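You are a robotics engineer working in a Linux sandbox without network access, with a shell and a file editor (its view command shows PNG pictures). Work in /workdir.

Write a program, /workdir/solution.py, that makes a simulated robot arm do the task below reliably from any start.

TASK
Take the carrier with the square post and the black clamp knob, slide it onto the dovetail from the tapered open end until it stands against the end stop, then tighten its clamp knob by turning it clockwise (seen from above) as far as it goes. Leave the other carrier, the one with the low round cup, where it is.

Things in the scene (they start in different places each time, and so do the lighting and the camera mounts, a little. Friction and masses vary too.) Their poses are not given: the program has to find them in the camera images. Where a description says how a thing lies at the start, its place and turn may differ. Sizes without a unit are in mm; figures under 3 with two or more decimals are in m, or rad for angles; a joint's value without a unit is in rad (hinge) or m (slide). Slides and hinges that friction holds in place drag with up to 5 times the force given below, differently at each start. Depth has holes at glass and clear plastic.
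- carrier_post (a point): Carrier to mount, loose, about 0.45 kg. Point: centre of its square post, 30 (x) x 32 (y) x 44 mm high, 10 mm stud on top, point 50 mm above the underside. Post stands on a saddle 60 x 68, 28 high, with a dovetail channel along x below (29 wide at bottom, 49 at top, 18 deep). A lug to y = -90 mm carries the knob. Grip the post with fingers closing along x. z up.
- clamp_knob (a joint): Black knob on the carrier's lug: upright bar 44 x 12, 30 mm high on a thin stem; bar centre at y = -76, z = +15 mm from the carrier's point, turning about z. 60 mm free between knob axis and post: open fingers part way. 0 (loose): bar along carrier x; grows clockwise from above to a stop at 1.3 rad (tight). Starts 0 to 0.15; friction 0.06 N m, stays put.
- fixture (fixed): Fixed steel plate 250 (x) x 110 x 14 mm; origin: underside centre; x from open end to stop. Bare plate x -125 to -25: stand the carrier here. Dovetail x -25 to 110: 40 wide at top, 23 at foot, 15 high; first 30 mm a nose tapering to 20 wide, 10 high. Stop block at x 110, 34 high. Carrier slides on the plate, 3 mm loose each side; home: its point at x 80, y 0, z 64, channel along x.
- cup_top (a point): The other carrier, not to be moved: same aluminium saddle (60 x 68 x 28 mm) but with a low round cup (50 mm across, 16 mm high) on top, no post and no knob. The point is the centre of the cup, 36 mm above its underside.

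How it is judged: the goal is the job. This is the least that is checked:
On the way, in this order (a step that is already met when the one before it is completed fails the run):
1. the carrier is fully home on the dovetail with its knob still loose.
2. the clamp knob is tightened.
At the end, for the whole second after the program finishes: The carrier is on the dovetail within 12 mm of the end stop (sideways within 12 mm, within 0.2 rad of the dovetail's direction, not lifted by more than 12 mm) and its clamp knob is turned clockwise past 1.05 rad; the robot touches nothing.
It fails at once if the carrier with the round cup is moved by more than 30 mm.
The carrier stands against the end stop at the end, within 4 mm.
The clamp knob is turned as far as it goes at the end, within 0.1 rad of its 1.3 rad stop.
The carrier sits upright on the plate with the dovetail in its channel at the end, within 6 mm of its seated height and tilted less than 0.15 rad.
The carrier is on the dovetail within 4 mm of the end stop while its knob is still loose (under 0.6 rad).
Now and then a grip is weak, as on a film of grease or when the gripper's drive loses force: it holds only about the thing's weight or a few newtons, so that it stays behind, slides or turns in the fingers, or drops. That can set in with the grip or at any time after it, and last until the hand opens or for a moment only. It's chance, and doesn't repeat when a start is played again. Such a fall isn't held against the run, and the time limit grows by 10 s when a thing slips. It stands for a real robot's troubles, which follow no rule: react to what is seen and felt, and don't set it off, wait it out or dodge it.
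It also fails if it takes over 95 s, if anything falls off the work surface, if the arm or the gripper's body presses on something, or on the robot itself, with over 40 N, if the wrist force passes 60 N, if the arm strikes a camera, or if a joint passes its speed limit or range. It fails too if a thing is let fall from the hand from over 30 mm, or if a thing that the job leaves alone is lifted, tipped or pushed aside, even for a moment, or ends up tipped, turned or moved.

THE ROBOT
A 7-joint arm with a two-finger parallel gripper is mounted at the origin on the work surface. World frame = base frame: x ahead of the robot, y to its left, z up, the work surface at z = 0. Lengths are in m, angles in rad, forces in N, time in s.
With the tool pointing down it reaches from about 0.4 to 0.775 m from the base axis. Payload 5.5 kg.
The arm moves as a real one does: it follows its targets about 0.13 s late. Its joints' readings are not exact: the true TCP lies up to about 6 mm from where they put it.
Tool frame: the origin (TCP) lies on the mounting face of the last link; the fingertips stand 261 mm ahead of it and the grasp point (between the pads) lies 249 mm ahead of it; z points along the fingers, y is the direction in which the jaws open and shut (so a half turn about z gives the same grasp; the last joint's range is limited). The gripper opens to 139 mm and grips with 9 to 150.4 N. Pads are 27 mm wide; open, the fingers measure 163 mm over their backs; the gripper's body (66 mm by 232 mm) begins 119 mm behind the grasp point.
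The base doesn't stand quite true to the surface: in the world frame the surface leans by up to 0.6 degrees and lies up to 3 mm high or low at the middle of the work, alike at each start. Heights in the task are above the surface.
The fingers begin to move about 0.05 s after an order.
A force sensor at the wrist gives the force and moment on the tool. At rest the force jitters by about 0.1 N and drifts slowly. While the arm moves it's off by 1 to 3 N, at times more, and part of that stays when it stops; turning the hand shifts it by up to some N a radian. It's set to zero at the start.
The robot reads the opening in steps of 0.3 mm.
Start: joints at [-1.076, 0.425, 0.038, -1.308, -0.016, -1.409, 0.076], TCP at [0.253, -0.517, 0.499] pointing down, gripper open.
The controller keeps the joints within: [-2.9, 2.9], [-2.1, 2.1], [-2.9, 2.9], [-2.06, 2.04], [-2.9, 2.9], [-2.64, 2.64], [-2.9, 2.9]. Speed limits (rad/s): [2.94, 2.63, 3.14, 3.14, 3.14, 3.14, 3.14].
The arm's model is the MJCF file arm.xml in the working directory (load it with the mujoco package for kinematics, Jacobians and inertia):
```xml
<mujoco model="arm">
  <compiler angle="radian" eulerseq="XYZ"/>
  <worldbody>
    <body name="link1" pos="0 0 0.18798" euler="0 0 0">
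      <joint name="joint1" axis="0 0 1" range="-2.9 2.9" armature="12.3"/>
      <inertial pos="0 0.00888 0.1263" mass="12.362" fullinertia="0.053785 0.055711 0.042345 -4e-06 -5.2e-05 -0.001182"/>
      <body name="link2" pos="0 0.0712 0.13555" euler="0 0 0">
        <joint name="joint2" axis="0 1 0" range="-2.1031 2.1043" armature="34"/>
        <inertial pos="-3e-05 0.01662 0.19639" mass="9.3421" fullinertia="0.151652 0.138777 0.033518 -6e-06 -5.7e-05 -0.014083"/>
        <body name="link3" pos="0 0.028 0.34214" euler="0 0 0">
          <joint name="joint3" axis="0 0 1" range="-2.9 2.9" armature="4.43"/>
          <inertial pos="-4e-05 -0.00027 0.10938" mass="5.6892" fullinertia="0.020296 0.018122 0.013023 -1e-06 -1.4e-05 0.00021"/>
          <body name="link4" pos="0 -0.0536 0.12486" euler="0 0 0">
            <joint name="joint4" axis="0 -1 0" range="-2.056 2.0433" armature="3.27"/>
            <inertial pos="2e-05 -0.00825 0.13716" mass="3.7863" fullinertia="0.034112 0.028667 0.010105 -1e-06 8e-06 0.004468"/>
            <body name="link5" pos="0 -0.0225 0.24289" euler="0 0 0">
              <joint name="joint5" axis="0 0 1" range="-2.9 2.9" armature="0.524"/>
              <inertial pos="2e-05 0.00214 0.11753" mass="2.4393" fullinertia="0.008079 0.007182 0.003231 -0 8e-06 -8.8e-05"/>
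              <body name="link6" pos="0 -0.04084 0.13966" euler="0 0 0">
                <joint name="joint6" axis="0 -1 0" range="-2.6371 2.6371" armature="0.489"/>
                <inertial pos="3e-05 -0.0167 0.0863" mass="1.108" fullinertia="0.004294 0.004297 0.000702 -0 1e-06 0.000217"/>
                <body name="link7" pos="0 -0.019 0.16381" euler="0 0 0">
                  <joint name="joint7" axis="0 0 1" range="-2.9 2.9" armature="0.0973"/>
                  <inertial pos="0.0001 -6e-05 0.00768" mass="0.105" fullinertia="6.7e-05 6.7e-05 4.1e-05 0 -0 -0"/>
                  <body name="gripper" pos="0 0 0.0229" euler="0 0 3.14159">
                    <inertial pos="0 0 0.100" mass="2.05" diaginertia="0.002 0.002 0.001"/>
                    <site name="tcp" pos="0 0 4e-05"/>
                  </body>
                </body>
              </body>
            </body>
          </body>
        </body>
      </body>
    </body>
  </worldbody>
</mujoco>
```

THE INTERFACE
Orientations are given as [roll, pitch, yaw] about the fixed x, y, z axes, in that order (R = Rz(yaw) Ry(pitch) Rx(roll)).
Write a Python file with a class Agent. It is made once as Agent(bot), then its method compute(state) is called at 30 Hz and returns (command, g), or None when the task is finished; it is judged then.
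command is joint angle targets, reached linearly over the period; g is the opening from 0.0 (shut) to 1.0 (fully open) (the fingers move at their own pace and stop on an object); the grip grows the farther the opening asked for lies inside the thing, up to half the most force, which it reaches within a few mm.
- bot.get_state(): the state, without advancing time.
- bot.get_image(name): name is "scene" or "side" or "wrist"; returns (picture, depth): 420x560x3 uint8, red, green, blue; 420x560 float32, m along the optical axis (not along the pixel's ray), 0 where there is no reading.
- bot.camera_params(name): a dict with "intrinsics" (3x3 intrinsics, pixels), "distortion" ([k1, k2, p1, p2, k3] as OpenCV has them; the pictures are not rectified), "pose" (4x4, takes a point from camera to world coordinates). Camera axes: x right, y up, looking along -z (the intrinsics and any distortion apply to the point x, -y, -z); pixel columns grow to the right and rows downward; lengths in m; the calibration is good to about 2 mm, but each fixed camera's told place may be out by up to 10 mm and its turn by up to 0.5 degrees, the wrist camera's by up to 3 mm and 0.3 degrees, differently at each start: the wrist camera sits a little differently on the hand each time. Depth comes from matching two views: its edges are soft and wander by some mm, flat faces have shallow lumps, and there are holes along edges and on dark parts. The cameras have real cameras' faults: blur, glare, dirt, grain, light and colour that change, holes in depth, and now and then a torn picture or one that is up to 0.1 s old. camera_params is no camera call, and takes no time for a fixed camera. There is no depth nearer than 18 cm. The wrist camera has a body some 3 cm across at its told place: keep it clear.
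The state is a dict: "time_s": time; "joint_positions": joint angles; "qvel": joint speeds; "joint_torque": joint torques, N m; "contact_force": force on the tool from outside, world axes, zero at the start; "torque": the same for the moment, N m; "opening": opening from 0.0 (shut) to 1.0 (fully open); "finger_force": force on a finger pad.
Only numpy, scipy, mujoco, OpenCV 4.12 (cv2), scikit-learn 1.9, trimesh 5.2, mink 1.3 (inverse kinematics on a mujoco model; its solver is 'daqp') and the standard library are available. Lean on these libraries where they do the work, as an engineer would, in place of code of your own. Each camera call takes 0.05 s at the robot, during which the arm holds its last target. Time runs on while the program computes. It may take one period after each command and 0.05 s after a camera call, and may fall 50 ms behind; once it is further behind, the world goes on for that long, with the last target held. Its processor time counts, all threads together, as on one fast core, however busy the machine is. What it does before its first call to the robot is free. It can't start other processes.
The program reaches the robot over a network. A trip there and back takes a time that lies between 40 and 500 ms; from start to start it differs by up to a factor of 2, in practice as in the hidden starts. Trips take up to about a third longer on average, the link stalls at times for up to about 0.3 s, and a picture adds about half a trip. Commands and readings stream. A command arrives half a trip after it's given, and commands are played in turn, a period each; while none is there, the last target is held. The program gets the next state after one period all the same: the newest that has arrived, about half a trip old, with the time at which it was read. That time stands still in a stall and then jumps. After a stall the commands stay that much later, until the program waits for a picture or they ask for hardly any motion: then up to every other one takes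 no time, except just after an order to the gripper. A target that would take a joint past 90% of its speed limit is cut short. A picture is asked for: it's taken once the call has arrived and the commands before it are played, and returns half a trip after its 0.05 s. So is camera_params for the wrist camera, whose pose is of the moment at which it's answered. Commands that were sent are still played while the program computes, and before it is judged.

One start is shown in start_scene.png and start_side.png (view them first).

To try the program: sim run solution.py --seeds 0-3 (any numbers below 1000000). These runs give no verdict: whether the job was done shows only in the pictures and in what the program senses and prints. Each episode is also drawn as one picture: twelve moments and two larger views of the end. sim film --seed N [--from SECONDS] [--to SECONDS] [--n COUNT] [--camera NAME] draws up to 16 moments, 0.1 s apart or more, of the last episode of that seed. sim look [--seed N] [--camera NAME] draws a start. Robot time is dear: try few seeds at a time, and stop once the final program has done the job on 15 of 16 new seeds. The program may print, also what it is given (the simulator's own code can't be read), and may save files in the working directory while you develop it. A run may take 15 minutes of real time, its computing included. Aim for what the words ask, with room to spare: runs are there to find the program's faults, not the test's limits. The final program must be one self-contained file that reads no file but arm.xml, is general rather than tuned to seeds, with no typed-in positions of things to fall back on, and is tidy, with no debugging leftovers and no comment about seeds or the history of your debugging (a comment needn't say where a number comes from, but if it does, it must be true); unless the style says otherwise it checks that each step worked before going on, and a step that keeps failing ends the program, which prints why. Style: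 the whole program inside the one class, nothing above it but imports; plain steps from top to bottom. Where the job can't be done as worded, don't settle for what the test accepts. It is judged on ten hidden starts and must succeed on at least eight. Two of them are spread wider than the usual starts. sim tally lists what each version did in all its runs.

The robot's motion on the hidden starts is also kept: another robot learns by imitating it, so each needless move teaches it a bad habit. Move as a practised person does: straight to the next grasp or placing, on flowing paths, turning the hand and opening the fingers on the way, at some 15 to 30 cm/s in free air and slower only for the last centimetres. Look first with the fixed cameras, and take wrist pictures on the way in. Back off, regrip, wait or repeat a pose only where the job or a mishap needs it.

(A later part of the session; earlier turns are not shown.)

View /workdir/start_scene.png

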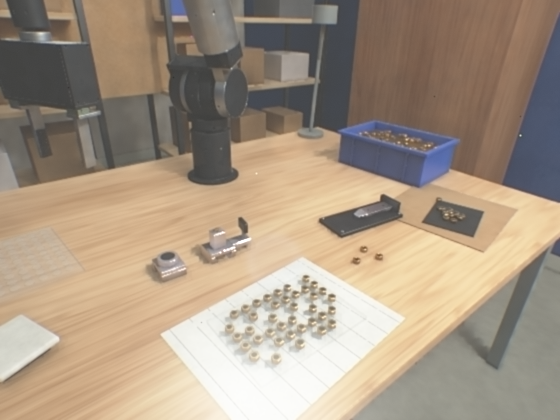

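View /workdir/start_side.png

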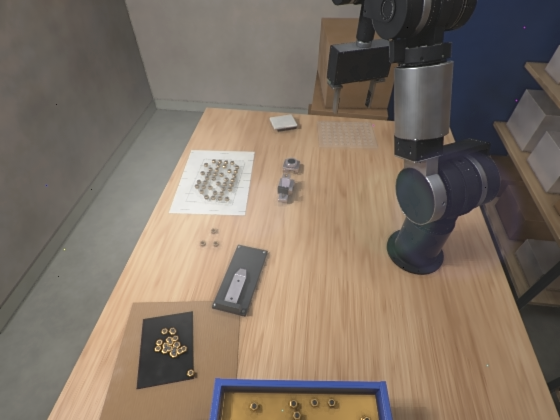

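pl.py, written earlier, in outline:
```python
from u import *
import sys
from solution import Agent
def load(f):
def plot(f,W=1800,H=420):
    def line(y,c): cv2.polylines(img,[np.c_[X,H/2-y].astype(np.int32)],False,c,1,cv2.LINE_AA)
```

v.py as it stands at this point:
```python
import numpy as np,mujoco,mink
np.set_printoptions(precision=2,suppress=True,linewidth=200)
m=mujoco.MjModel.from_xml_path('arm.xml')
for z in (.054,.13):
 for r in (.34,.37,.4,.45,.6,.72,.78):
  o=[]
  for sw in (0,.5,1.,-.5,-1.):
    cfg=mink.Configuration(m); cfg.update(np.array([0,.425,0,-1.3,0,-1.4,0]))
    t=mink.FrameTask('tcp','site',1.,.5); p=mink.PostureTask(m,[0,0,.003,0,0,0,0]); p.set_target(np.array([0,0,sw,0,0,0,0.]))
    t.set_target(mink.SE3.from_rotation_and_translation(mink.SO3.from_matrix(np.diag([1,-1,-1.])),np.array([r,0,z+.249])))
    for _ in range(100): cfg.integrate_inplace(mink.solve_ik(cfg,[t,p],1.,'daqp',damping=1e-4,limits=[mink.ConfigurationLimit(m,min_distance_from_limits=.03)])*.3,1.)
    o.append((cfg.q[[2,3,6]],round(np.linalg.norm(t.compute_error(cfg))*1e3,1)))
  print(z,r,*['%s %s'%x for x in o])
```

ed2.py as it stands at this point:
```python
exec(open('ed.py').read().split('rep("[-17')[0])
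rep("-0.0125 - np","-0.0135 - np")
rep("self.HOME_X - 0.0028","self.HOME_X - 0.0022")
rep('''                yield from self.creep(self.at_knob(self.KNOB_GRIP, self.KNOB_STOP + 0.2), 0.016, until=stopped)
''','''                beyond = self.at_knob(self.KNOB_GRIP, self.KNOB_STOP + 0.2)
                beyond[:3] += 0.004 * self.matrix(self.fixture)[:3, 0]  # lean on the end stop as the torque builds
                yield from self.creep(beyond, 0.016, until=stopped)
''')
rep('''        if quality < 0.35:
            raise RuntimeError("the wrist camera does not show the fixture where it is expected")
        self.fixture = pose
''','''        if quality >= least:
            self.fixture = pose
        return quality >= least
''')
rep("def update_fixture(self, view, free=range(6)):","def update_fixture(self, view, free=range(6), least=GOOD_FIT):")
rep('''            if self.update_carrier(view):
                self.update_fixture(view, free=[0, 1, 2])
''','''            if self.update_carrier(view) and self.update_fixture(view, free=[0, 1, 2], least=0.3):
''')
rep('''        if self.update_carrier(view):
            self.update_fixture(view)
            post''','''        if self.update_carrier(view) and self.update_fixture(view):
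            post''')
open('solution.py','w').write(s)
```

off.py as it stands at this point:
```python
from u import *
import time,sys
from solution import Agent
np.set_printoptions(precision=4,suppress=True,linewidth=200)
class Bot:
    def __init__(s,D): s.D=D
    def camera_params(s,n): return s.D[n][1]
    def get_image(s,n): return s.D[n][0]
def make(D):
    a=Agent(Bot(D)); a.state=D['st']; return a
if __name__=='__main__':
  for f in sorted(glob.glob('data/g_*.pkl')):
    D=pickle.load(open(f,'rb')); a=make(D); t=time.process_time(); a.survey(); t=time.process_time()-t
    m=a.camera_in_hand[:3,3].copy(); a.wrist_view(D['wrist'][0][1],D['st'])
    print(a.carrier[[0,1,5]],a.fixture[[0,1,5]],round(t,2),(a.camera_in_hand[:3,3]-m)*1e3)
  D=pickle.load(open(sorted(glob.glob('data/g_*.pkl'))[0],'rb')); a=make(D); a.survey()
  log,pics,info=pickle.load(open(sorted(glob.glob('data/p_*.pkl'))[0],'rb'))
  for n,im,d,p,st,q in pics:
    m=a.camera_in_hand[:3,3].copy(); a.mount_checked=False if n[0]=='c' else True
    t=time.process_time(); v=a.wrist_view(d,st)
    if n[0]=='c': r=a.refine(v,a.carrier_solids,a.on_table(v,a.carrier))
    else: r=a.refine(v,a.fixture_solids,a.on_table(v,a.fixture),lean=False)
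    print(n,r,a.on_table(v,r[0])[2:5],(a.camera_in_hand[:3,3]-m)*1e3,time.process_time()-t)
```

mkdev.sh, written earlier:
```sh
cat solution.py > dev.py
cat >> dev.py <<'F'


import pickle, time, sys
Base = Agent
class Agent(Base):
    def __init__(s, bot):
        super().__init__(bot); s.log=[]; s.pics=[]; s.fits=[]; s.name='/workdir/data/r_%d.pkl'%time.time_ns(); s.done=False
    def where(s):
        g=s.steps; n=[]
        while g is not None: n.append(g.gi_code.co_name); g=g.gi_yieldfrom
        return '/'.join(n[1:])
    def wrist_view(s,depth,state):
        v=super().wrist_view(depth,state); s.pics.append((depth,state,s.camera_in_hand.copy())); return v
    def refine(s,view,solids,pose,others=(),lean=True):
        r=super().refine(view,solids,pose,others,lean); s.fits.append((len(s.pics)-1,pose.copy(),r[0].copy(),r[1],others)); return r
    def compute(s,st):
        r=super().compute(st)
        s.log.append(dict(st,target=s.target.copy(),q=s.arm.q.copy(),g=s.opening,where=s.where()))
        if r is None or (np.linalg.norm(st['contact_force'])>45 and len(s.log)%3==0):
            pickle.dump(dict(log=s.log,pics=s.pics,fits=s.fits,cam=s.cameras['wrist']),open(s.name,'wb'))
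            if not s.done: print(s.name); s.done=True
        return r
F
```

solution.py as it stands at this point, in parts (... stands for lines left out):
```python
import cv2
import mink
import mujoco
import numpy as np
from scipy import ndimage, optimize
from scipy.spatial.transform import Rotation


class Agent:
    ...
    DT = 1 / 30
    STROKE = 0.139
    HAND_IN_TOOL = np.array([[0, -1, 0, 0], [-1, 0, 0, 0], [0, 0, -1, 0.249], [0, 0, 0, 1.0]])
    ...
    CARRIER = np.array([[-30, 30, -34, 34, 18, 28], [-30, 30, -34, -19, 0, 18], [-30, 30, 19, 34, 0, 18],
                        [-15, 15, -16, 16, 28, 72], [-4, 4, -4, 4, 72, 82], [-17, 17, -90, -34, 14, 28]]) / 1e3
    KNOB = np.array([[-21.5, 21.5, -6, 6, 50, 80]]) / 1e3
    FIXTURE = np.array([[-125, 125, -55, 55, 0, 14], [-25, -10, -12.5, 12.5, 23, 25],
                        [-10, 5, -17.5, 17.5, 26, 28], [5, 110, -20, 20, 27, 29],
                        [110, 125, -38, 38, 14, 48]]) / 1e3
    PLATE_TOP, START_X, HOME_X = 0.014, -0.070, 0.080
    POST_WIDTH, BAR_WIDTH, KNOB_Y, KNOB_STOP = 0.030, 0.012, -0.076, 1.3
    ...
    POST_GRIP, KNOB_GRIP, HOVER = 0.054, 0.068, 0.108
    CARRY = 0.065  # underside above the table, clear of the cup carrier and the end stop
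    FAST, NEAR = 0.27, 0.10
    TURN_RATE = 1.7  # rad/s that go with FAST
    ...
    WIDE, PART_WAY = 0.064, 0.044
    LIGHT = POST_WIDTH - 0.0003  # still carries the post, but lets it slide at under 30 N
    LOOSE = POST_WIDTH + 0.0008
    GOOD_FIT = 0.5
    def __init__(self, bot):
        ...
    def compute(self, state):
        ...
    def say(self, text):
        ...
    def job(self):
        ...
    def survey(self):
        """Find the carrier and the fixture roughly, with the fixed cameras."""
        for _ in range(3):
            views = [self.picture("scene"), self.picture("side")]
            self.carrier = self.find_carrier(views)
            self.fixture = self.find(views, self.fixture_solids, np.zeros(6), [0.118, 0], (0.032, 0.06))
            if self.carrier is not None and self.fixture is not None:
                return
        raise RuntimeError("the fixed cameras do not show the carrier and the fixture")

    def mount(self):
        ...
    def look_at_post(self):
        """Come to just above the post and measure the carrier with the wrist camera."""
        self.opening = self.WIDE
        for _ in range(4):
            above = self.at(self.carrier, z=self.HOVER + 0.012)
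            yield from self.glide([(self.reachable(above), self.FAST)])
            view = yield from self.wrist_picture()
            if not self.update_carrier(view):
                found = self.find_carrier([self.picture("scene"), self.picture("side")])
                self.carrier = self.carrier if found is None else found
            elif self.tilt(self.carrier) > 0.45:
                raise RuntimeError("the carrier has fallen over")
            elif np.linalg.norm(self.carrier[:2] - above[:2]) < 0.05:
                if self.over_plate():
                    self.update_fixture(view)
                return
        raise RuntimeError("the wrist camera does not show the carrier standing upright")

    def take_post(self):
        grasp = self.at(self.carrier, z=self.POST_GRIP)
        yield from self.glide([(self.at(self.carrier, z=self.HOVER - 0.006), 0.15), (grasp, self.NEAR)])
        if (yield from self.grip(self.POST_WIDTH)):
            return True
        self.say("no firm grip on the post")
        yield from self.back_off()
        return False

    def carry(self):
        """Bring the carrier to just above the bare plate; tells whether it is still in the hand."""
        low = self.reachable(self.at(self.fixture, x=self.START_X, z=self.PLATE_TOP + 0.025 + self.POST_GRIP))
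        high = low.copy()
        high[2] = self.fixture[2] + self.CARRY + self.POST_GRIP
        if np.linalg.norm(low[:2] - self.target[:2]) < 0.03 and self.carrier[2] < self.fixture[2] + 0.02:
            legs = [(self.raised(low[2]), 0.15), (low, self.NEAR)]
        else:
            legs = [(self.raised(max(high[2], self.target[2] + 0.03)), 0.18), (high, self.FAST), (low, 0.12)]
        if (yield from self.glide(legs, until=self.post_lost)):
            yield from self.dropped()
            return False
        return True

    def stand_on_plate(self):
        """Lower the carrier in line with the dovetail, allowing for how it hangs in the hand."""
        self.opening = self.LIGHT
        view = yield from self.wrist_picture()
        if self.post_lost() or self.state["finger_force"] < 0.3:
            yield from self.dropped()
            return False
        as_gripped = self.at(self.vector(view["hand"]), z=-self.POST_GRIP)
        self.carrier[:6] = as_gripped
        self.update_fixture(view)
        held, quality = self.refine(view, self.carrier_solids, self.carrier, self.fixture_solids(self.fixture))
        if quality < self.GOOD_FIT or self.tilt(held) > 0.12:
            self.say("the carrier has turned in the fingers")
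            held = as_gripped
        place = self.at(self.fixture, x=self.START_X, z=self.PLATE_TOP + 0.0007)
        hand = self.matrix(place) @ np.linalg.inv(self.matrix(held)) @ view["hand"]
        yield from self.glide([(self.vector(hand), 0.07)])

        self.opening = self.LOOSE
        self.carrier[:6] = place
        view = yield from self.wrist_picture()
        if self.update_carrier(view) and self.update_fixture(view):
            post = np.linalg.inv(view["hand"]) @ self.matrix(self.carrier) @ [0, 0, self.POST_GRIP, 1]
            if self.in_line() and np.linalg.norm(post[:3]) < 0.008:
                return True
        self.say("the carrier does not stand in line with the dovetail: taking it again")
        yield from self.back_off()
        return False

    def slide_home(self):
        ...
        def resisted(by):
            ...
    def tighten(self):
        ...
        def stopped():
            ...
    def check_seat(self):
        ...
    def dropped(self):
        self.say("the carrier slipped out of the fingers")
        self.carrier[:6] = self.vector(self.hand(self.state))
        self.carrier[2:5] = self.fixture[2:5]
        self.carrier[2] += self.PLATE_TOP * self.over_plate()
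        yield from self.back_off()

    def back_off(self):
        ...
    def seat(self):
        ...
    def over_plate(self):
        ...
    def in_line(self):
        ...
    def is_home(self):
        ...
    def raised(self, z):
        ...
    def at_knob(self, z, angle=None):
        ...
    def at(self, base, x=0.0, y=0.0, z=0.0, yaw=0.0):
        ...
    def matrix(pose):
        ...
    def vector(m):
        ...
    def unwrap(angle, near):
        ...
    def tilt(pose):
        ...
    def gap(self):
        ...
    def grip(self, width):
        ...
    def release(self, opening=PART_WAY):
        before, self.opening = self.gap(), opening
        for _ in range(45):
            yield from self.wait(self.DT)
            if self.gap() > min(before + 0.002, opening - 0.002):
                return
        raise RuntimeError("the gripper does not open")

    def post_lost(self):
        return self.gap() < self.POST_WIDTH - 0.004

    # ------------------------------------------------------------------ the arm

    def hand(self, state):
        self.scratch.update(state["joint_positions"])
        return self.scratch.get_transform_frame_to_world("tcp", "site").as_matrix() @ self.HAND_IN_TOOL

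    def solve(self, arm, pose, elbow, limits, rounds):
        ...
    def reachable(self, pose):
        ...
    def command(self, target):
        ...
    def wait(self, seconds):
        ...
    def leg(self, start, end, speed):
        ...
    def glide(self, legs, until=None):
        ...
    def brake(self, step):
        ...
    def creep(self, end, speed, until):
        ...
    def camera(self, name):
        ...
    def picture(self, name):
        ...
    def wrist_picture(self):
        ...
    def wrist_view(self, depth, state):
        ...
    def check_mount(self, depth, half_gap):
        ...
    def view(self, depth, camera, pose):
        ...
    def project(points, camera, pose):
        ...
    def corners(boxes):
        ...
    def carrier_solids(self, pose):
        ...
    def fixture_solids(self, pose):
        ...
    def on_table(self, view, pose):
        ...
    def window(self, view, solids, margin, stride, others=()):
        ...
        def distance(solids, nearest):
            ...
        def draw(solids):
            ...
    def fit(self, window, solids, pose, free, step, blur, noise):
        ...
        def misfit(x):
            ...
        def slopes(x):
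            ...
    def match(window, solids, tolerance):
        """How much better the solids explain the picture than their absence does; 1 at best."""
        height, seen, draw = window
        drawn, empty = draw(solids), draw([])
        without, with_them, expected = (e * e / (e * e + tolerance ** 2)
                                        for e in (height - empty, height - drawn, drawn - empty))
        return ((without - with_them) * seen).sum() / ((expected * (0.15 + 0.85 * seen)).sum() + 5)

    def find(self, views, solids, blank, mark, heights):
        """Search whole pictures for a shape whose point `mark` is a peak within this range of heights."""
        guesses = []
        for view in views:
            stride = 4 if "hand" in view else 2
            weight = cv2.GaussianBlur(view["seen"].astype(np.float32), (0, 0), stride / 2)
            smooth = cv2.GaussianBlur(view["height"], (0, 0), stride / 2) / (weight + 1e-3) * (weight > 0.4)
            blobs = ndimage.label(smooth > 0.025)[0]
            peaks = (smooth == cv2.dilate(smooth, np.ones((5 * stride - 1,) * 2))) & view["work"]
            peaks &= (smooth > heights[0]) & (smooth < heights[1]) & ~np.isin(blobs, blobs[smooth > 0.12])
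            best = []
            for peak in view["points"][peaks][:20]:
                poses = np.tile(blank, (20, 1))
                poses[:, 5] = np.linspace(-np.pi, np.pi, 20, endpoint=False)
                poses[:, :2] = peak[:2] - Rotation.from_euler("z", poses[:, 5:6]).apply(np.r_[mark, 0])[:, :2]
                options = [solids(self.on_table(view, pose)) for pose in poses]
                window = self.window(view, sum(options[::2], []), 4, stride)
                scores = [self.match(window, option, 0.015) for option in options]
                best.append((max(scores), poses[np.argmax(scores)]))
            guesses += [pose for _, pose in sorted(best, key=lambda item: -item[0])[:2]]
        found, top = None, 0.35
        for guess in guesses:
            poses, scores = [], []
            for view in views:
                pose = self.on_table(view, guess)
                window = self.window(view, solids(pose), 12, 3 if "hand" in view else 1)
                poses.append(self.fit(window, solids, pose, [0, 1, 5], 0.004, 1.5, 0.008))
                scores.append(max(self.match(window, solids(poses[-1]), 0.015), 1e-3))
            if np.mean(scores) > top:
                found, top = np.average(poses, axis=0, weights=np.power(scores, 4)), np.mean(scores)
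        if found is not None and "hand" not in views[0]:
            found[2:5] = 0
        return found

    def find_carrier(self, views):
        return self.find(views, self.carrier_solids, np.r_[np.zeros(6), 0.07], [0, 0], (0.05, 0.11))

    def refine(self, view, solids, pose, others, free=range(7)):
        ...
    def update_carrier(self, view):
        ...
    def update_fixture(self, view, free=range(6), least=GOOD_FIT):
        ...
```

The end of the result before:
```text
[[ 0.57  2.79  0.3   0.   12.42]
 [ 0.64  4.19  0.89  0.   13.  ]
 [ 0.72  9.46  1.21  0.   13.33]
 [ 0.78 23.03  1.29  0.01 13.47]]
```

```bash
cd /workdir; sh mkdev.sh; sim run dev.py --seeds 7-14 | grep -v drawn; python pl.py 8 > fits.txt; grep -c . fits.txt
```

```text
seed 7: ran (22.75 s, 0.51 s of it while the program computed)
  peaks (forces smoothed over 0.04 s; joint_speed as a share of its limit): {'wrist_N': 17.8, 'joint_speed': 0.55}
  printed:
     15.9 s  carrier -1.1 mm from the stop, knob at 0.04 rad
     21.3 s  carrier 0.5 mm from the stop, knob at 1.34 rad
     21.3 s  done: the carrier is at the end stop and its knob is tight
    /workdir/data/r_1799214195600655821.pkl
seed 8: ran (22.95 s, 0.53 s of it while the program computed)
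  peaks (forces smoothed over 0.04 s; joint_speed as a share of its limit): {'wrist_N': 12.24, 'joint_speed': 0.55}
  printed:
     15.8 s  carrier -0.8 mm from the stop, knob at 0.04 rad
     21.4 s  carrier 0.6 mm from the stop, knob at 1.30 rad
     21.4 s  done: the carrier is at the end stop and its knob is tight
    /workdir/data/r_1799214195585062459.pkl
seed 9: ran (24.33 s, 0.56 s of it while the program computed)
  peaks (forces smoothed over 0.04 s; joint_speed as a share of its limit): {'wrist_N': 21.74, 'joint_speed': 0.54}
  printed:
     16.9 s  carrier 0.9 mm from the stop, knob at 0.13 rad
     22.8 s  carrier 0.5 mm from the stop, knob at 1.31 rad
     22.8 s  done: the carrier is at the end stop and its knob is tight
    /workdir/data/r_1799214195449596313.pkl
seed 10: ran (23.45 s, 0.56 s of it while the program computed)
  peaks (forces smoothed over 0.04 s; joint_speed as a share of its limit): {'wrist_N': 11.06, 'joint_speed': 0.55}
  printed:
     16.0 s  carrier -0.0 mm from the stop, knob at 0.12 rad
     21.9 s  carrier 0.4 mm from the stop, knob at 1.29 rad
     21.9 s  done: the carrier is at the end stop and its knob is tight
    /workdir/data/r_1799214195605005524.pkl
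seed 11: ran (23.67 s, 0.57 s of it while the program computed)
  peaks (forces smoothed over 0.04 s; joint_speed as a share of its limit): {'wrist_N': 16.99, 'joint_speed': 0.57}
  printed:
     16.2 s  carrier 0.3 mm from the stop, knob at 0.04 rad
     22.1 s  carrier -0.4 mm from the stop, knob at 1.27 rad
     22.1 s  done: the carrier is at the end stop and its knob is tight
    /workdir/data/r_1799214214518203781.pkl
seed 12: ran (23.98 s, 0.51 s of it while the program computed)
  peaks (forces smoothed over 0.04 s; joint_speed as a share of its limit): {'wrist_N': 13.27, 'joint_speed': 0.57}
  printed:
     16.8 s  carrier 0.2 mm from the stop, knob at 0.02 rad
     22.5 s  carrier -0.0 mm from the stop, knob at 1.32 rad
     22.5 s  done: the carrier is at the end stop and its knob is tight
    /workdir/data/r_1799214215242502120.pkl
seed 13: ran (27.27 s, 0.61 s of it while the program computed)
  peaks (forces smoothed over 0.04 s; joint_speed as a share of its limit): {'wrist_N': 11.9, 'joint_speed': 0.54}
  printed:
      6.3 s  the carrier slipped out of the fingers
     19.8 s  carrier 0.8 mm from the stop, knob at 0.07 rad
     25.8 s  carrier 0.4 mm from the stop, knob at 1.29 rad
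     25.8 s  done: the carrier is at the end stop and its knob is tight
    /workdir/data/r_1799214215577308189.pkl
seed 14: ran (21.79 s, 0.53 s of it while the program computed)
  peaks (forces smoothed over 0.04 s; joint_speed as a share of its limit): {'wrist_N': 11.18, 'joint_speed': 0.61}
  printed:
     15.1 s  carrier -0.4 mm from the stop, knob at 0.09 rad
     20.3 s  carrier 0.6 mm from the stop, knob at 1.32 rad
     20.3 s  done: the carrier is at the end stop and its knob is tight
    /workdir/data/r_1799214216102181274.pkl
8 run
81
```

```bash
cd /workdir; mk(){ cat dev.py > $1; cat >> $1 <<E
B2=Agent
class Agent(B2):
    n=0
    def compute(s,st):
        r=super().compute(st)
        if r is not None and ('$2' in s.where() or s.n):
            s.n+=1
            if $3<=s.n<$4: r=(r[0],$5/139)
        return r
E
}
mk tA.py carry 42 54 31; mk tB.py carry 35 42 30.03; mk tC.py tighten 62 100 24; mk tD.py carry 60 72 31
for t in A:20 B:21 C:22 D:23; do sim run t${t%:*}.py --seeds ${t#*:} | grep -v "1 run"; done; python pl.py 4
```

View /workdir/o.png

```text
seed 20: ran (27.62 s, 0.68 s of it while the program computed)
  peaks (forces smoothed over 0.04 s; joint_speed as a share of its limit): {'wrist_N': 35.57, 'joint_speed': 0.55}
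  printed:
      9.0 s  the carrier does not stand in line with the dovetail: taking it again
     20.7 s  carrier -1.1 mm from the stop, knob at 0.00 rad
     26.1 s  carrier 0.8 mm from the stop, knob at 1.30 rad
     26.1 s  done: the carrier is at the end stop and its knob is tight
    /workdir/data/r_1799214263888486814.pkl
seed 20 drawn, picture: /workdir/pics/film_33_20.png
seed 21: ran (31.92 s, 0.64 s of it while the program computed)
  peaks (forces smoothed over 0.04 s; joint_speed as a share of its limit): {'wrist_N': 13.11, 'joint_speed': 0.65}
  printed:
      8.1 s  the carrier slipped out of the fingers
     25.0 s  carrier -0.0 mm from the stop, knob at 0.04 rad
     30.4 s  carrier -0.5 mm from the stop, knob at 1.30 rad
     30.4 s  done: the carrier is at the end stop and its knob is tight
    /workdir/data/r_1799214287534970167.pkl
seed 21 drawn, picture: /workdir/pics/film_34_21.png
seed 22: ran (29.71 s, 0.63 s of it while the program computed)
  peaks (forces smoothed over 0.04 s; joint_speed as a share of its limit): {'wrist_N': 13.02, 'joint_speed': 0.55}
  printed:
     16.9 s  carrier -0.5 mm from the stop, knob at 0.04 rad
     22.3 s  carrier 0.3 mm from the stop, knob at 0.71 rad
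     28.1 s  carrier 0.6 mm from the stop, knob at 1.31 rad
     28.1 s  done: the carrier is at the end stop and its knob is tight
    /workdir/data/r_1799214311740035670.pkl
seed 22 drawn, picture: /workdir/pics/film_35_22.png
seed 23: ran (34.14 s, 0.66 s of it while the program computed)
  peaks (forces smoothed over 0.04 s; joint_speed as a share of its limit): {'wrist_N': 17.03, 'joint_speed': 0.66}
  printed:
     10.7 s  the carrier slipped out of the fingers
     26.5 s  carrier 0.4 mm from the stop, knob at 0.05 rad
     32.6 s  carrier -1.0 mm from the stop, knob at 1.27 rad
     32.6 s  done: the carrier is at the end stop and its knob is tight
    /workdir/data/r_1799214334750634218.pkl
seed 23 drawn, picture: /workdir/pics/film_36_23.png
data/r_1799214263888486814.pkl
0 3.5 car [ 395.  -244.6   -3.     6.1  -16.6 2600.    10.9] d [-13.9   6.2   0.5  -0.2   1.3 -22.6 -59.1] q 0.80
1 7.6 fix [ 488.6   38.    -2.3   17.7   -2.9 1585.3] d [-13.6   3.3   0.3   0.9  -0.8  -0.3] q 0.88
1 7.6 car [ 477.   -53.5   11.7   13.1  -11.4 1792.6   14.2] d [-27.3 -17.9 -29.   15.3 -11.9 207.    3.2] q 0.77
2 9.0 car [ 485.   -44.4   11.9   16.4   -6.8 1825.7    7.8] d [ -4.8 -12.5   0.2   0.1  -4.6 240.4  -3.2] q 0.72
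2 9.0 fix [ 488.4   38.4   -2.    17.2   -2.  1581.8] d [-0.2  0.3  0.1  0.9  0.2 -3.6] q 0.81
3 11.3 car [ 484.   -49.    11.1   14.6   -3.5 1790.2   19. ] d [ -1.1  -4.6   0.1  -1.6   2.2 -35.5  11.3] q 0.79
3 11.3 fix [ 488.1   38.4   -2.8   16.1   -2.7 1583.7] d [-0.3  0.1  0.1 -1.  -1.   1.9] q 0.90
4 14.2 fix [ 487.6   38.3   -3.3   18.    -2.  1580. ] d [-0.5 -0.2  0.2 -0.8  0.3 -3.7] q 0.91
4 14.2 car [ 490.1  -31.4   37.7   19.1   -6.6 1585.1   -7.3] d [  0.2   0.5   1.2   3.8  -4.3   1.3 -26.3] q 0.81
5 15.5 car [ 487.9  -31.8   11.7   17.3   -1.4 1578.5   13.8] d [-0.6 -0.   0.3  0.5  0.5 -1.5 -5.3] q 0.82
5 15.5 fix [ 488.2   38.1   -2.3   16.2   -2.5 1584.2] d [ 0.6 -0.2  0.1 -0.5 -0.6  4.2] q 0.91
6 20.7 car [ 485.3  116.3   11.8   16.6   -0.3 1573.4    1.5] d [ -2.1  -0.6   0.2  -0.   -7.5 -10.8 -12.2] q 0.77
6 20.7 fix [ 488.6   35.3   -2.5   16.2   -2.5 1584.2] d [ 0.3 -2.8 -0.2  0.   0.   0. ] q 0.56
7 26.1 car [ 483.8  115.     8.8   23.2    8.5 1578.3 1301.4] d [  -1.5   -1.4    0.2    1.4    5.1    4.9 1299.9] q 0.79
7 26.1 fix [ 486.3   35.8   -5.    16.2   -2.5 1584.2] d [-2.2  0.5 -2.5  0.   0.   0. ] q 0.81
data/r_1799214287534970167.pkl
0 4.6 car [  591.9  -191.3    -3.8   -15.6    -2.6 -1877.7    29.4] d [  0.2   0.5   0.   -1.3  -1.6  -1.3 -40.6] q 0.82
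1 9.7 car [ 530.7  -88.9  -45.3  456.9    5.7 2828.6  -28. ] d [ 22.  -42.  -43.9 451.2  14.6 150.7 -57.4] q 0.31
2 11.8 car [ 535.  -101.1   10.  1292.5   35.7 3052.4 1027.2] d [  26.2  -54.1   12.5 1286.2   45.9  374.6  997.8] q 0.05
3 14.2 car [  538.4  -110.4    -2.9    -1.7   -14.1 -3052.5     6.7] d [ -1.5  -0.3   0.    0.6  -1.9 -28.3 -63.3] q 0.81
4 18.4 fix [ 459.5  131.5   -2.3   11.8    7.9 1324.2] d [ 1.4 -3.   0.1  0.7  0.   6.5] q 0.90
4 18.4 car [ 440.6   66.1   39.7    1.3    3.3 1317.    26.1] d [-0.  -0.2  0.7  1.2  3.2  0.  19.4] q 0.77
5 19.8 car [ 442.1   63.8   12.8    8.1   14.5 1313.1   29.2] d [ -0.4   0.1  -0.   -2.3   7.5 -11.2  22.6] q 0.81
5 19.8 fix [ 459.9  132.1   -1.5   12.     7.1 1322.1] d [ 0.4  0.6  0.1  1.6  0.1 -2.1] q 0.91
6 25.0 car [ 477.9  208.7   11.5    8.7    5.  1325.4   37.9] d [-1.7 -0.2  0.  -0.5 -3.5  3.3  8.6] q 0.81
6 25.0 fix [ 460.1  130.6   -1.9   12.     7.1 1322.1] d [ 0.2 -1.5 -0.4  0.   0.   0. ] q 0.60
7 30.4 car [ 477.4  207.8    9.7   16.2    8.3 1319.5 1303.6] d [  -0.5   -0.9    0.2    3.7   -4.3   -5.9 1265.7] q 0.77
7 30.4 fix [ 458.5  129.5   -3.2   12.     7.1 1322.1] d [-1.6 -1.1 -1.3  0.   0.   0. ] q 0.82
data/r_1799214311740035670.pkl
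0 4.4 car [  513.   -233.2    -5.3   -10.2     9.2 -1024.5    44.6] d [  1.9  -1.5   0.    2.4   0.6  12.1 -25.4] q 0.82
1 9.7 fix [ 486.8  138.    -4.5   11.1    0.8 1662.6] d [ 0.7 -3.8  0.1  0.4 -0.2 -3.2] q 0.91
1 9.7 car [ 491.7   71.4   39.9    0.     9.2 1666.5   44.1] d [-1.2 -0.5  0.8  0.1  9.   0.8 -0.5] q 0.79
2 11.3 car [ 492.9   67.8   10.2   12.9    2.9 1662.9   56.8] d [-0.5 -0.5  0.2  2.3  1.7  0.3 12.2] q 0.82
2 11.3 fix [ 486.7  138.3   -4.    10.5    1.5 1665.2] d [-0.2  0.3  0.1 -0.2  0.3  2.6] q 0.91
3 16.9 car [ 478.   216.2    9.4   14.3   -1.2 1668.7   42.9] d [ -1.4  -0.6   0.3   0.5  -4.7   3.4 -13.9] q 0.80
3 16.9 fix [ 487.3  136.2   -4.6   10.5    1.5 1665.2] d [ 0.6 -2.2 -0.6  0.   0.   0. ] q 0.57
4 22.3 car [ 476.7  215.5    6.6   15.8    6.4 1661.7  713.4] d [ -1.3  -0.7   0.1   0.3   1.3  -7.  670.4] q 0.81
4 22.3 fix [ 485.8  136.2   -7.1   10.5    1.5 1665.2] d [-1.5  0.1 -2.5  0.   0.   0. ] q 0.78
5 28.1 car [ 476.2  214.7    6.9   18.2    9.4 1652.6 1308.8] d [ -0.4  -0.8   0.3   3.    3.5  -9.1 595.4] q 0.80
5 28.1 fix [ 485.6  135.8   -6.9   10.5    1.5 1665.2] d [-0.2 -0.4  0.2  0.   0.   0. ] q 0.82
data/r_1799214334750634218.pkl
0 5.3 car [  573.4  -284.6    -0.8   -12.4    -1.9 -2052.2    76.4] d [ -3.7   0.4  -0.2  -1.3   1.5 -12.7   6.4] q 0.81
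2 13.2 car [ 383.   144.9  -86.2   13.     7.5 1354.7    0. ] d [  -2.3   -7.2 -102.2    0.     0.    -4.9  -76.4] q 0.00
2 13.2 car [ 425.    51.7    1.6   13.1   -2.2 2169.8   63.3] d [ 0.2 -0.1 -0.2 -1.2  2.5 -2.2 -6.7] q 0.78
3 15.1 car [ 426.    52.7    1.7   12.4   -6.6 2167.3   55.7] d [ 0.9  1.  -0.3 -1.8 -2.1 -2.5 -7.6] q 0.80
4 19.1 fix [ 393.4  218.3    1.7   12.1    7.8 1331.5] d [ -5.9  -2.7  -0.   -0.5   0.2 -29.8] q 0.88
4 19.1 car [ 384.7  151.7   39.5   -0.3    3.9 1361.8   72.4] d [-0.6 -0.4  0.1  0.2  4.6  2.  16.7] q 0.79
5 20.6 car [ 376.5  150.1   16.5   12.4    5.2 1337.2   81.8] d [-0.5 -0.3 -0.2  0.3 -2.   5.7 26.2] q 0.81
5 20.6 fix [ 393.7  218.8    2.1   11.4    6.9 1332.6] d [ 0.3  0.4 -0.1 -0.7 -0.3  1.1] q 0.89
6 26.5 car [ 412.   296.2   15.1    8.8   21.7 1338.6   49.8] d [ -0.8  -0.3  -0.2  -0.3   8.9   6.  -32. ] q 0.77
6 26.5 fix [ 394.2  218.6    1.6   11.4    6.9 1332.6] d [ 0.5 -0.2 -0.5  0.   0.   0. ] q 0.56
7 32.6 car [ 412.2  295.3   14.5   16.4    3.6 1316.1 1273.7] d [   0.2   -0.9   -0.     4.8  -10.1  -22.5 1223.8] q 0.78
7 32.6 fix [ 393.4  216.4    1.9   11.4    6.9 1332.6] d [-0.8 -2.2  0.3  0.   0.   0. ] q 0.81
```

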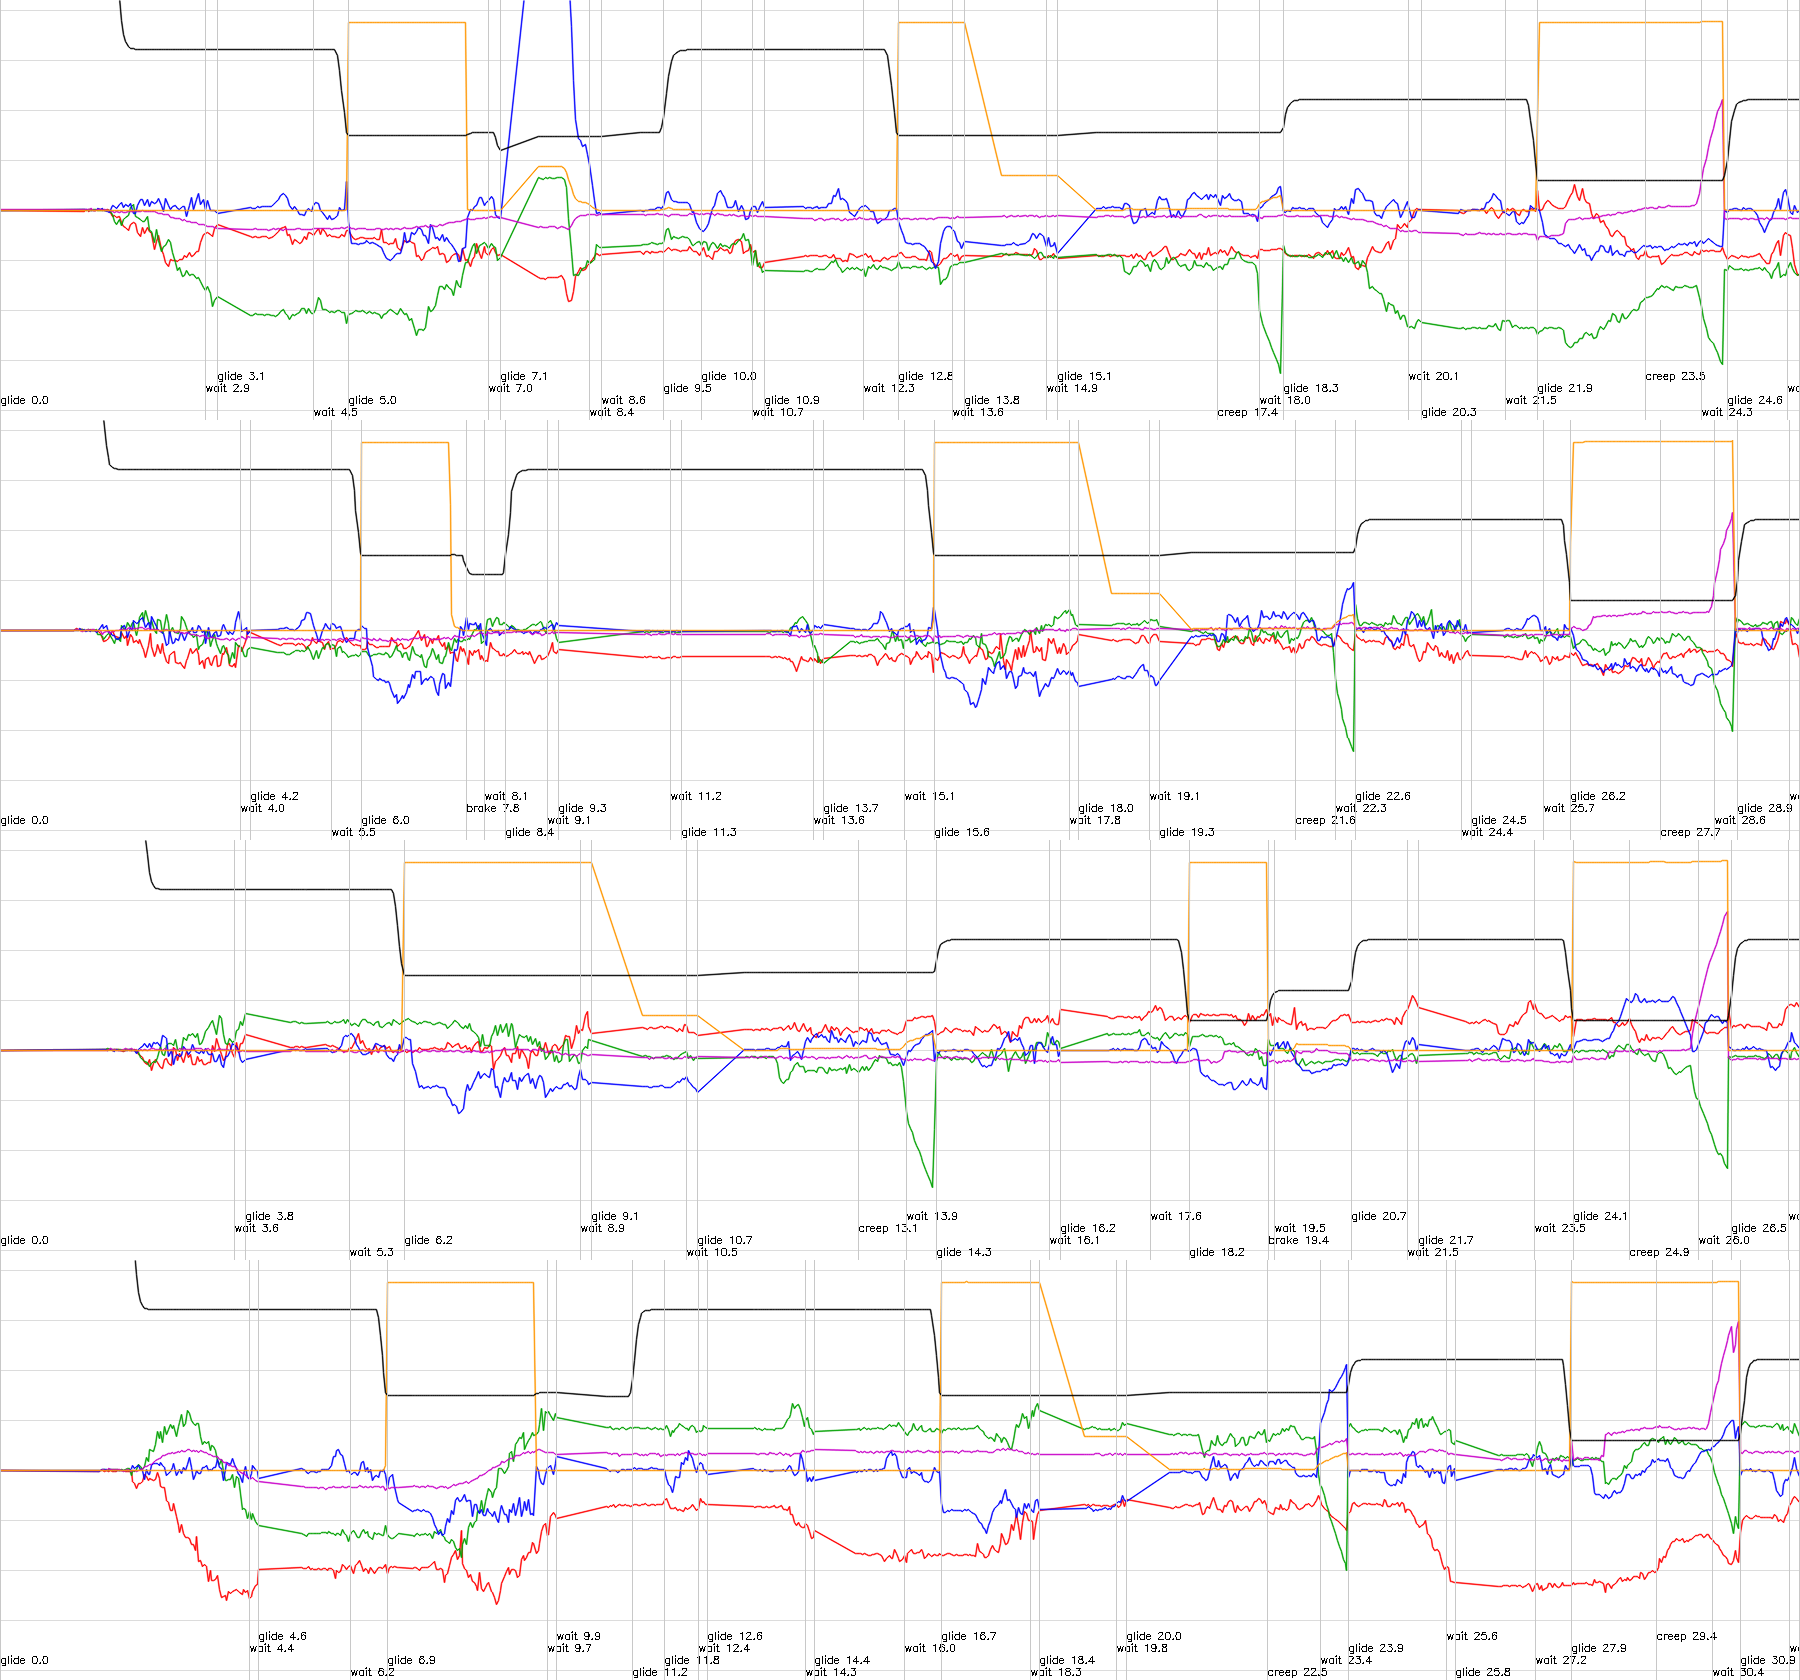

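```bash
cd /workdir; cat > v.py <<'E'
from pl import *
fs=sorted(glob.glob('data/r_*.pkl'))[-4:]
r=[np.hstack(views(f)[1:4]) for f in (fs[1],fs[3],fs[0])]
cv2.imwrite('o2.png',np.vstack(r))
E
python v.py >/dev/null; sim film --seed 21 --from 7.2 --to 14 --n 12 --camera side
```

View /workdir/o2.png

```text
picture: /workdir/pics/part_0_21.png
```

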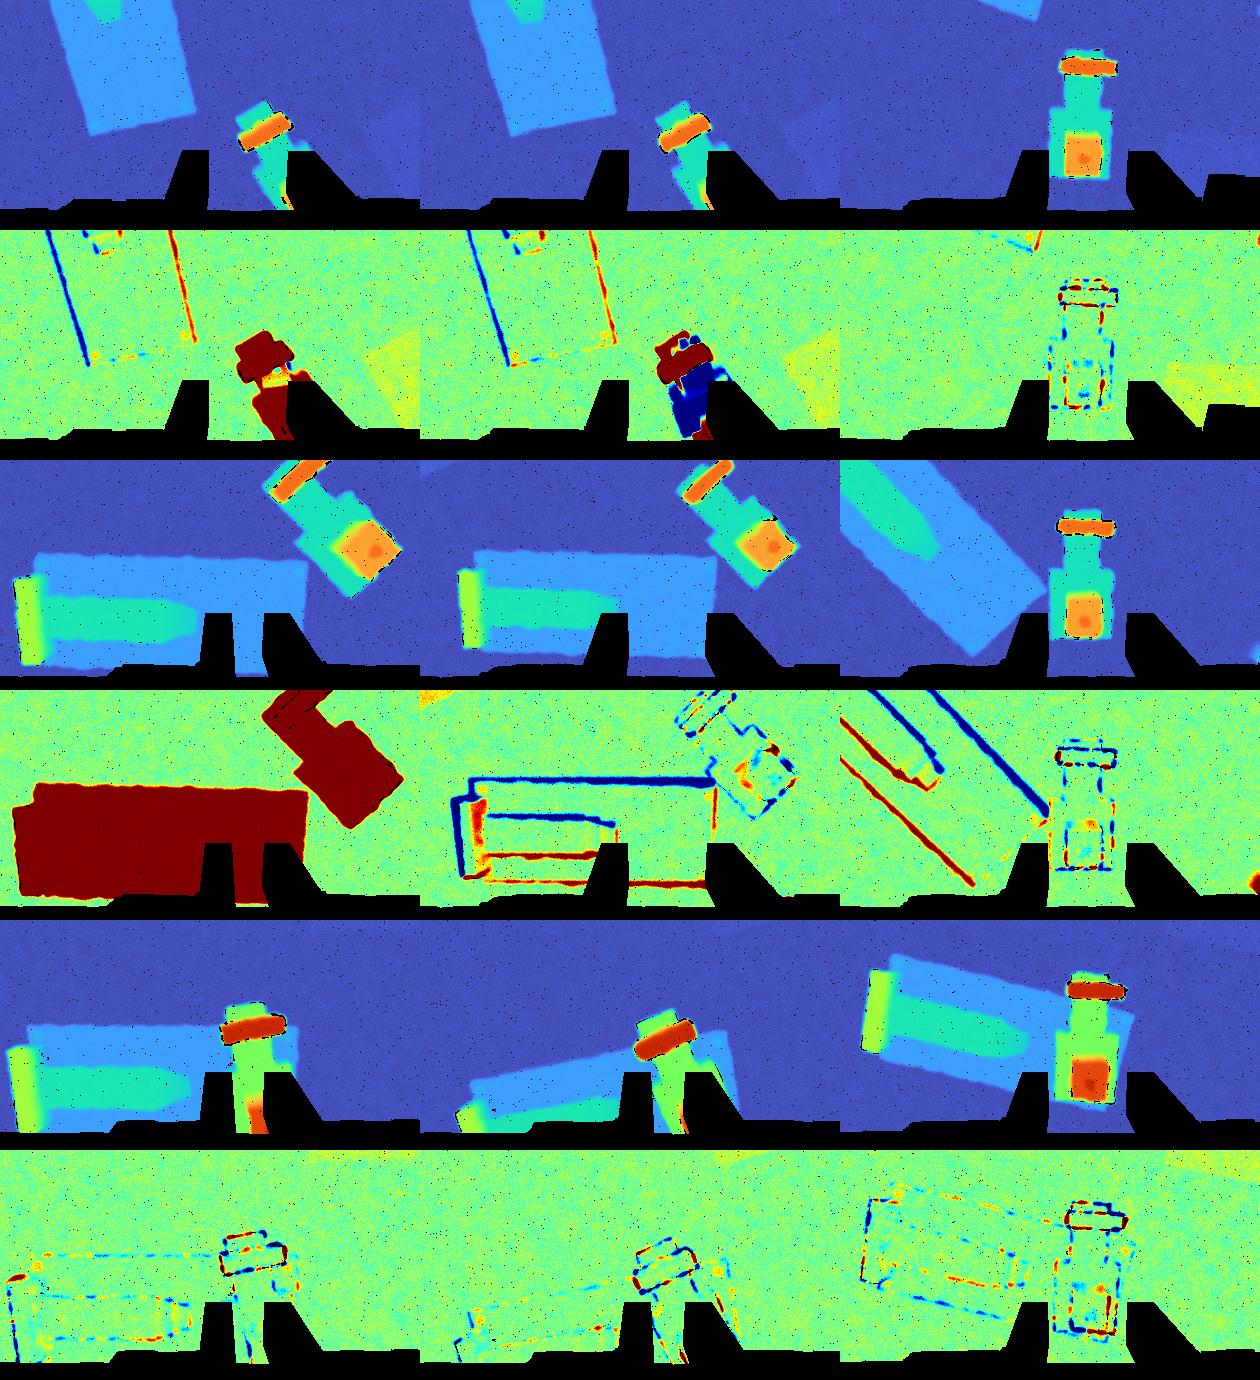

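```bash
cd /workdir; cat > ed2.py <<'E'
exec(open('ed.py').read().split('rep("[-17')[0])
rep("np.zeros(6), [0.118, 0], (0.032, 0.06))","np.zeros(6), [[0.118, 0]], (0.032, 0.06))")
rep("np.r_[np.zeros(6), 0.07], [0, 0], (0.05, 0.11))","np.r_[np.zeros(6), 0.07], [[0, 0], [0, self.KNOB_Y]], (0.05, 0.11))")
rep("solids, blank, mark, heights):","solids, blank, marks, heights):")
rep("for a shape whose point `mark` is a peak within this range of heights","for a shape that shows one of its `marks` as a peak in this range of heights")
rep("for peak in view[\"points\"][peaks][:20]:","for peak, mark in product(view[\"points\"][peaks][:20], marks):")
rep("import cv2\n","from itertools import product\n\nimport cv2\n")
rep('''        for _ in range(4):
            above = self.at(self.carrier, z=self.HOVER + 0.012)
''','''        height = self.HOVER + 0.012
        for _ in range(5):
            above = self.at(self.carrier, z=height)
''')
rep('''                self.carrier = self.carrier if found is None else found
''','''                if found is None:
                    height += 0.05
                else:
                    self.carrier, height = found, self.HOVER + 0.027
''')
rep("self.PLATE_TOP + 0.025 +","self.PLATE_TOP + 0.027 +")
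rep('''        if (yield from self.grip(self.POST_WIDTH)):
            return True
''','''        self.empty_force = self.state["contact_force"][2]
        if (yield from self.grip(self.POST_WIDTH)):
            self.last_held = self.state
            return True
''')
rep('''        if self.post_lost() or self.state["finger_force"] < 0.3:
''','''        pressing = self.state["contact_force"][2] > self.empty_force + 15
        if self.post_lost() or self.state["finger_force"] < 0.3 or pressing:
''')
rep('''            held = as_gripped
''','''            held = as_gripped
        shift = self.vector(np.linalg.inv(self.matrix(as_gripped)) @ self.matrix(held))
        if abs(shift[0]) > 0.005 or abs(shift[5]) > 0.08:
            yield from self.dropped()
            return False
''')
rep("self.carrier[:6] = self.vector(self.hand(self.state))","self.carrier[:6] = self.vector(self.hand(self.last_held))")
rep('''    def post_lost(self):
''','''    def post_lost(self):
        """Whether the jaws have closed past the post; notes when it was last felt."""
        if self.state["finger_force"] > 1:
            self.last_held = self.state
''')
open('solution.py','w').write(s)
E
python ed2.py; sh mkdev.sh; OMP_NUM_THREADS=1 python off.py 2>&1 | head -12
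cat > v.py <<'E'
from pl import *
fs=sorted(glob.glob('data/r_*.pkl'))[-4:]
D,a=load(fs[1]); d,st,m=D['pics'][1]; a.camera_in_hand=m; v=a.wrist_view(d,st); a.fixture=np.r_[.46,.13,0,0,0,1.32]; a.carrier=D['fits'][0][2]
print(a.update_carrier(v),a.carrier*1e3)
E
python v.py
mk(){ cat dev.py > $1; cat >> $1 <<E
B2=Agent
class Agent(B2):
    n=0
    def compute(s,st):
        r=super().compute(st)
        if r is not None and ('$2' in s.where() or s.n):
            s.n+=1
            if $3<=s.n<$4: r=(r[0],$5/139)
        return r
E
}
mk tA.py carry 42 54 31; mk tB.py carry 35 38 30.03;  mk tC.py carry 35 40 30.0
for t in A:20 B:21 C:24; do sim run t${t%:*}.py --seeds ${t#*:} | grep -v "1 run"; done; python pl.py 3 | grep -v fix
```

```text
[ 0.3945 -0.4439  2.6147] [0.5426 0.1377 1.2745] 0.32 [ 0.4129 -2.0829  0.    ]
[ 0.4651 -0.3589  2.5735] [0.6365 0.1709 1.3159] 0.29 [0.3595 0.2699 0.    ]
[ 0.4792 -0.4016  0.1088] [0.4882 0.2064 1.3084] 0.3 [-0.4243 -1.7766  0.    ]
[ 0.4876 -0.353   2.74  ] [0.3985 0.1829 1.6097] 0.3 [-0.7279  0.4863  0.    ]
[ 0.4566 -0.473  -3.345 ] [0.449  0.1699 1.8361] 0.31 [-2.519  -1.2992  0.    ]
[ 0.3868 -0.1786 -0.3033] [0.6159 0.0524 1.4414] 0.31 [0.3937 1.8551 0.    ]
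[ 0.4606 -0.4516  2.3735] [0.5051 0.2735 1.4303] 0.33 [-0.6072 -0.4754  0.    ]
[ 0.4506 -0.2578  1.1911] [0.5666 0.1265 1.5202] 0.34 [0.4598 0.2424 0.    ]
[ 0.6045 -0.0859 -0.5565] [0.4542 0.1225 1.7293] 0.32 [-1.396 -1.073  0.   ]
[ 0.5115 -0.0908 -1.214 ] [0.6429 0.2097 1.7463] 0.32 [1.4092 0.0069 0.    ]
[ 0.4356 -0.1995  0.1863] [0.6242 0.061  1.3646] 0.34 [-2.4033 -1.6051  0.    ]
[ 0.5176 -0.0361 -0.3781] [0.3997 0.2234 1.3232] 0.33 [ 0.5252 -2.5621  0.    ]
True [  539.4  -111.3    -1.6     5.9    -7.1 -3054.3    24.8]
seed 20: ran (26.38 s, 0.52 s of it while the program computed)
  peaks (forces smoothed over 0.04 s; joint_speed as a share of its limit): {'wrist_N': 11.04, 'joint_speed': 0.55}
  printed:
      7.5 s  the carrier slipped out of the fingers
     19.5 s  carrier -0.9 mm from the stop, knob at -0.00 rad
     24.9 s  carrier 0.6 mm from the stop, knob at 1.31 rad
     24.9 s  done: the carrier is at the end stop and its knob is tight
    /workdir/data/r_1799214408409773163.pkl
seed 20 drawn, picture: /workdir/pics/film_37_20.png
seed 21: ran (23.22 s, 0.55 s of it while the program computed)
  peaks (forces smoothed over 0.04 s; joint_speed as a share of its limit): {'wrist_N': 12.2, 'joint_speed': 0.59}
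  printed:
     16.2 s  carrier 0.1 mm from the stop, knob at 0.07 rad
     21.7 s  carrier -0.4 mm from the stop, knob at 1.32 rad
     21.7 s  done: the carrier is at the end stop and its knob is tight
    /workdir/data/r_1799214429994802712.pkl
seed 21 drawn, picture: /workdir/pics/film_38_21.png
seed 24: ran (21.65 s, 0.47 s of it while the program computed)
  peaks (forces smoothed over 0.04 s; joint_speed as a share of its limit): {'wrist_N': 24.27, 'joint_speed': 0.55}
  printed:
      7.9 s  the carrier has turned in the fingers
     14.6 s  carrier 0.1 mm from the stop, knob at 0.01 rad
     20.1 s  carrier 0.2 mm from the stop, knob at 1.33 rad
     20.1 s  done: the carrier is at the end stop and its knob is tight
    /workdir/data/r_1799214451289333063.pkl
seed 24 drawn, picture: /workdir/pics/film_39_24.png
data/r_1799214408409773163.pkl
0 3.5 car [ 394.9 -244.    -3.1    4.1  -16.1 2588.6   -7.8] d [-13.5   6.4   0.4  -2.3   1.8 -21.6 -77.8] q 0.80
2 9.6 car [ 475.2  -64.4   11.3   16.3   -6.  1775.1   25.7] d [ -0.2  27.6  14.3   0.2   1.1 -78.3  33.5] q 0.81
3 12.9 car [ 490.7  -31.1   39.2   17.8    4.4 1574.4   -2.9] d [  0.6  -0.1   0.9   0.9   7.2  -8.5 -28.7] q 0.79
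4 14.3 car [ 488.5  -32.1   11.7   15.8    0.5 1580.1    1.2] d [ -0.7  -0.1   0.2  -0.8   2.7   0.5 -24.5] q 0.82
5 19.5 car [ 485.3  116.2   11.8   20.3    0.5 1572.3   -4.3] d [ -2.7  -0.8   0.3   3.5  -7.2 -11.4  -5.6] q 0.76
6 24.9 car [ 484.1  114.8    8.9   23.4    5.6 1574.7 1309.3] d [  -1.3   -1.4    0.3    1.8    2.3    2.3 1313.6] q 0.79
data/r_1799214429994802712.pkl
0 4.6 car [  592.3  -191.1    -3.7   -12.1    -3.1 -1874.6    20.1] d [  0.2   0.5   0.1   2.3  -2.2 -15.5 -49.9] q 0.83
1 9.6 car [ 439.2   66.3   39.1   24.7    3.5 1324.5   29.6] d [-1.6 -0.4 -2.2 25.1  3.8  7.1  9.5] q 0.78
2 10.9 car [ 441.2   63.9   12.4   12.2   10.6 1319.7   21.8] d [-1.   0.3  0.1  1.   3.2 -1.2  1.7] q 0.81
3 16.2 car [ 477.8  208.4   11.4    8.4    5.4 1324.5   65.1] d [-1.  -0.2  0.  -0.8 -3.4  2.4 43.3] q 0.82
4 21.7 car [ 477.8  207.5    9.7   15.3    6.3 1318.9 1324.1] d [  -0.1   -0.9    0.2    2.8   -6.4   -5.6 1258.9] q 0.80
data/r_1799214451289333063.pkl
0 3.5 car [ 440.7 -295.8   -5.2    8.7    5.4  836.2   15.5] d [ -9.6   6.2   0.3  -3.3   2.5   1.7 -54.5] q 0.82
1 7.9 car [ 532.2   13.7   38.9  179.2   -6.6 1576.8    2.3] d [ -8.9   0.7  -2.2 179.4  -6.8   1.5 -13.2] q 0.78
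2 9.3 car [ 534.3   19.     9.3   11.3    1.8 1570.     5.6] d [ 0.9 -0.2  0.2 -1.3  2.8 -2.4 -9.8] q 0.82
3 14.6 car [ 531.7  167.9    9.1   16.6   -0.1 1579.4   10.9] d [-1.3  0.1  0.1  0.1 -3.8  6.1  5.3] q 0.81
4 20.1 car [ 530.   167.     5.9   18.1    1.7 1567.4 1327.5] d [  -1.7   -0.9    0.3    1.2   -1.4  -12.  1316.5] q 0.79
```

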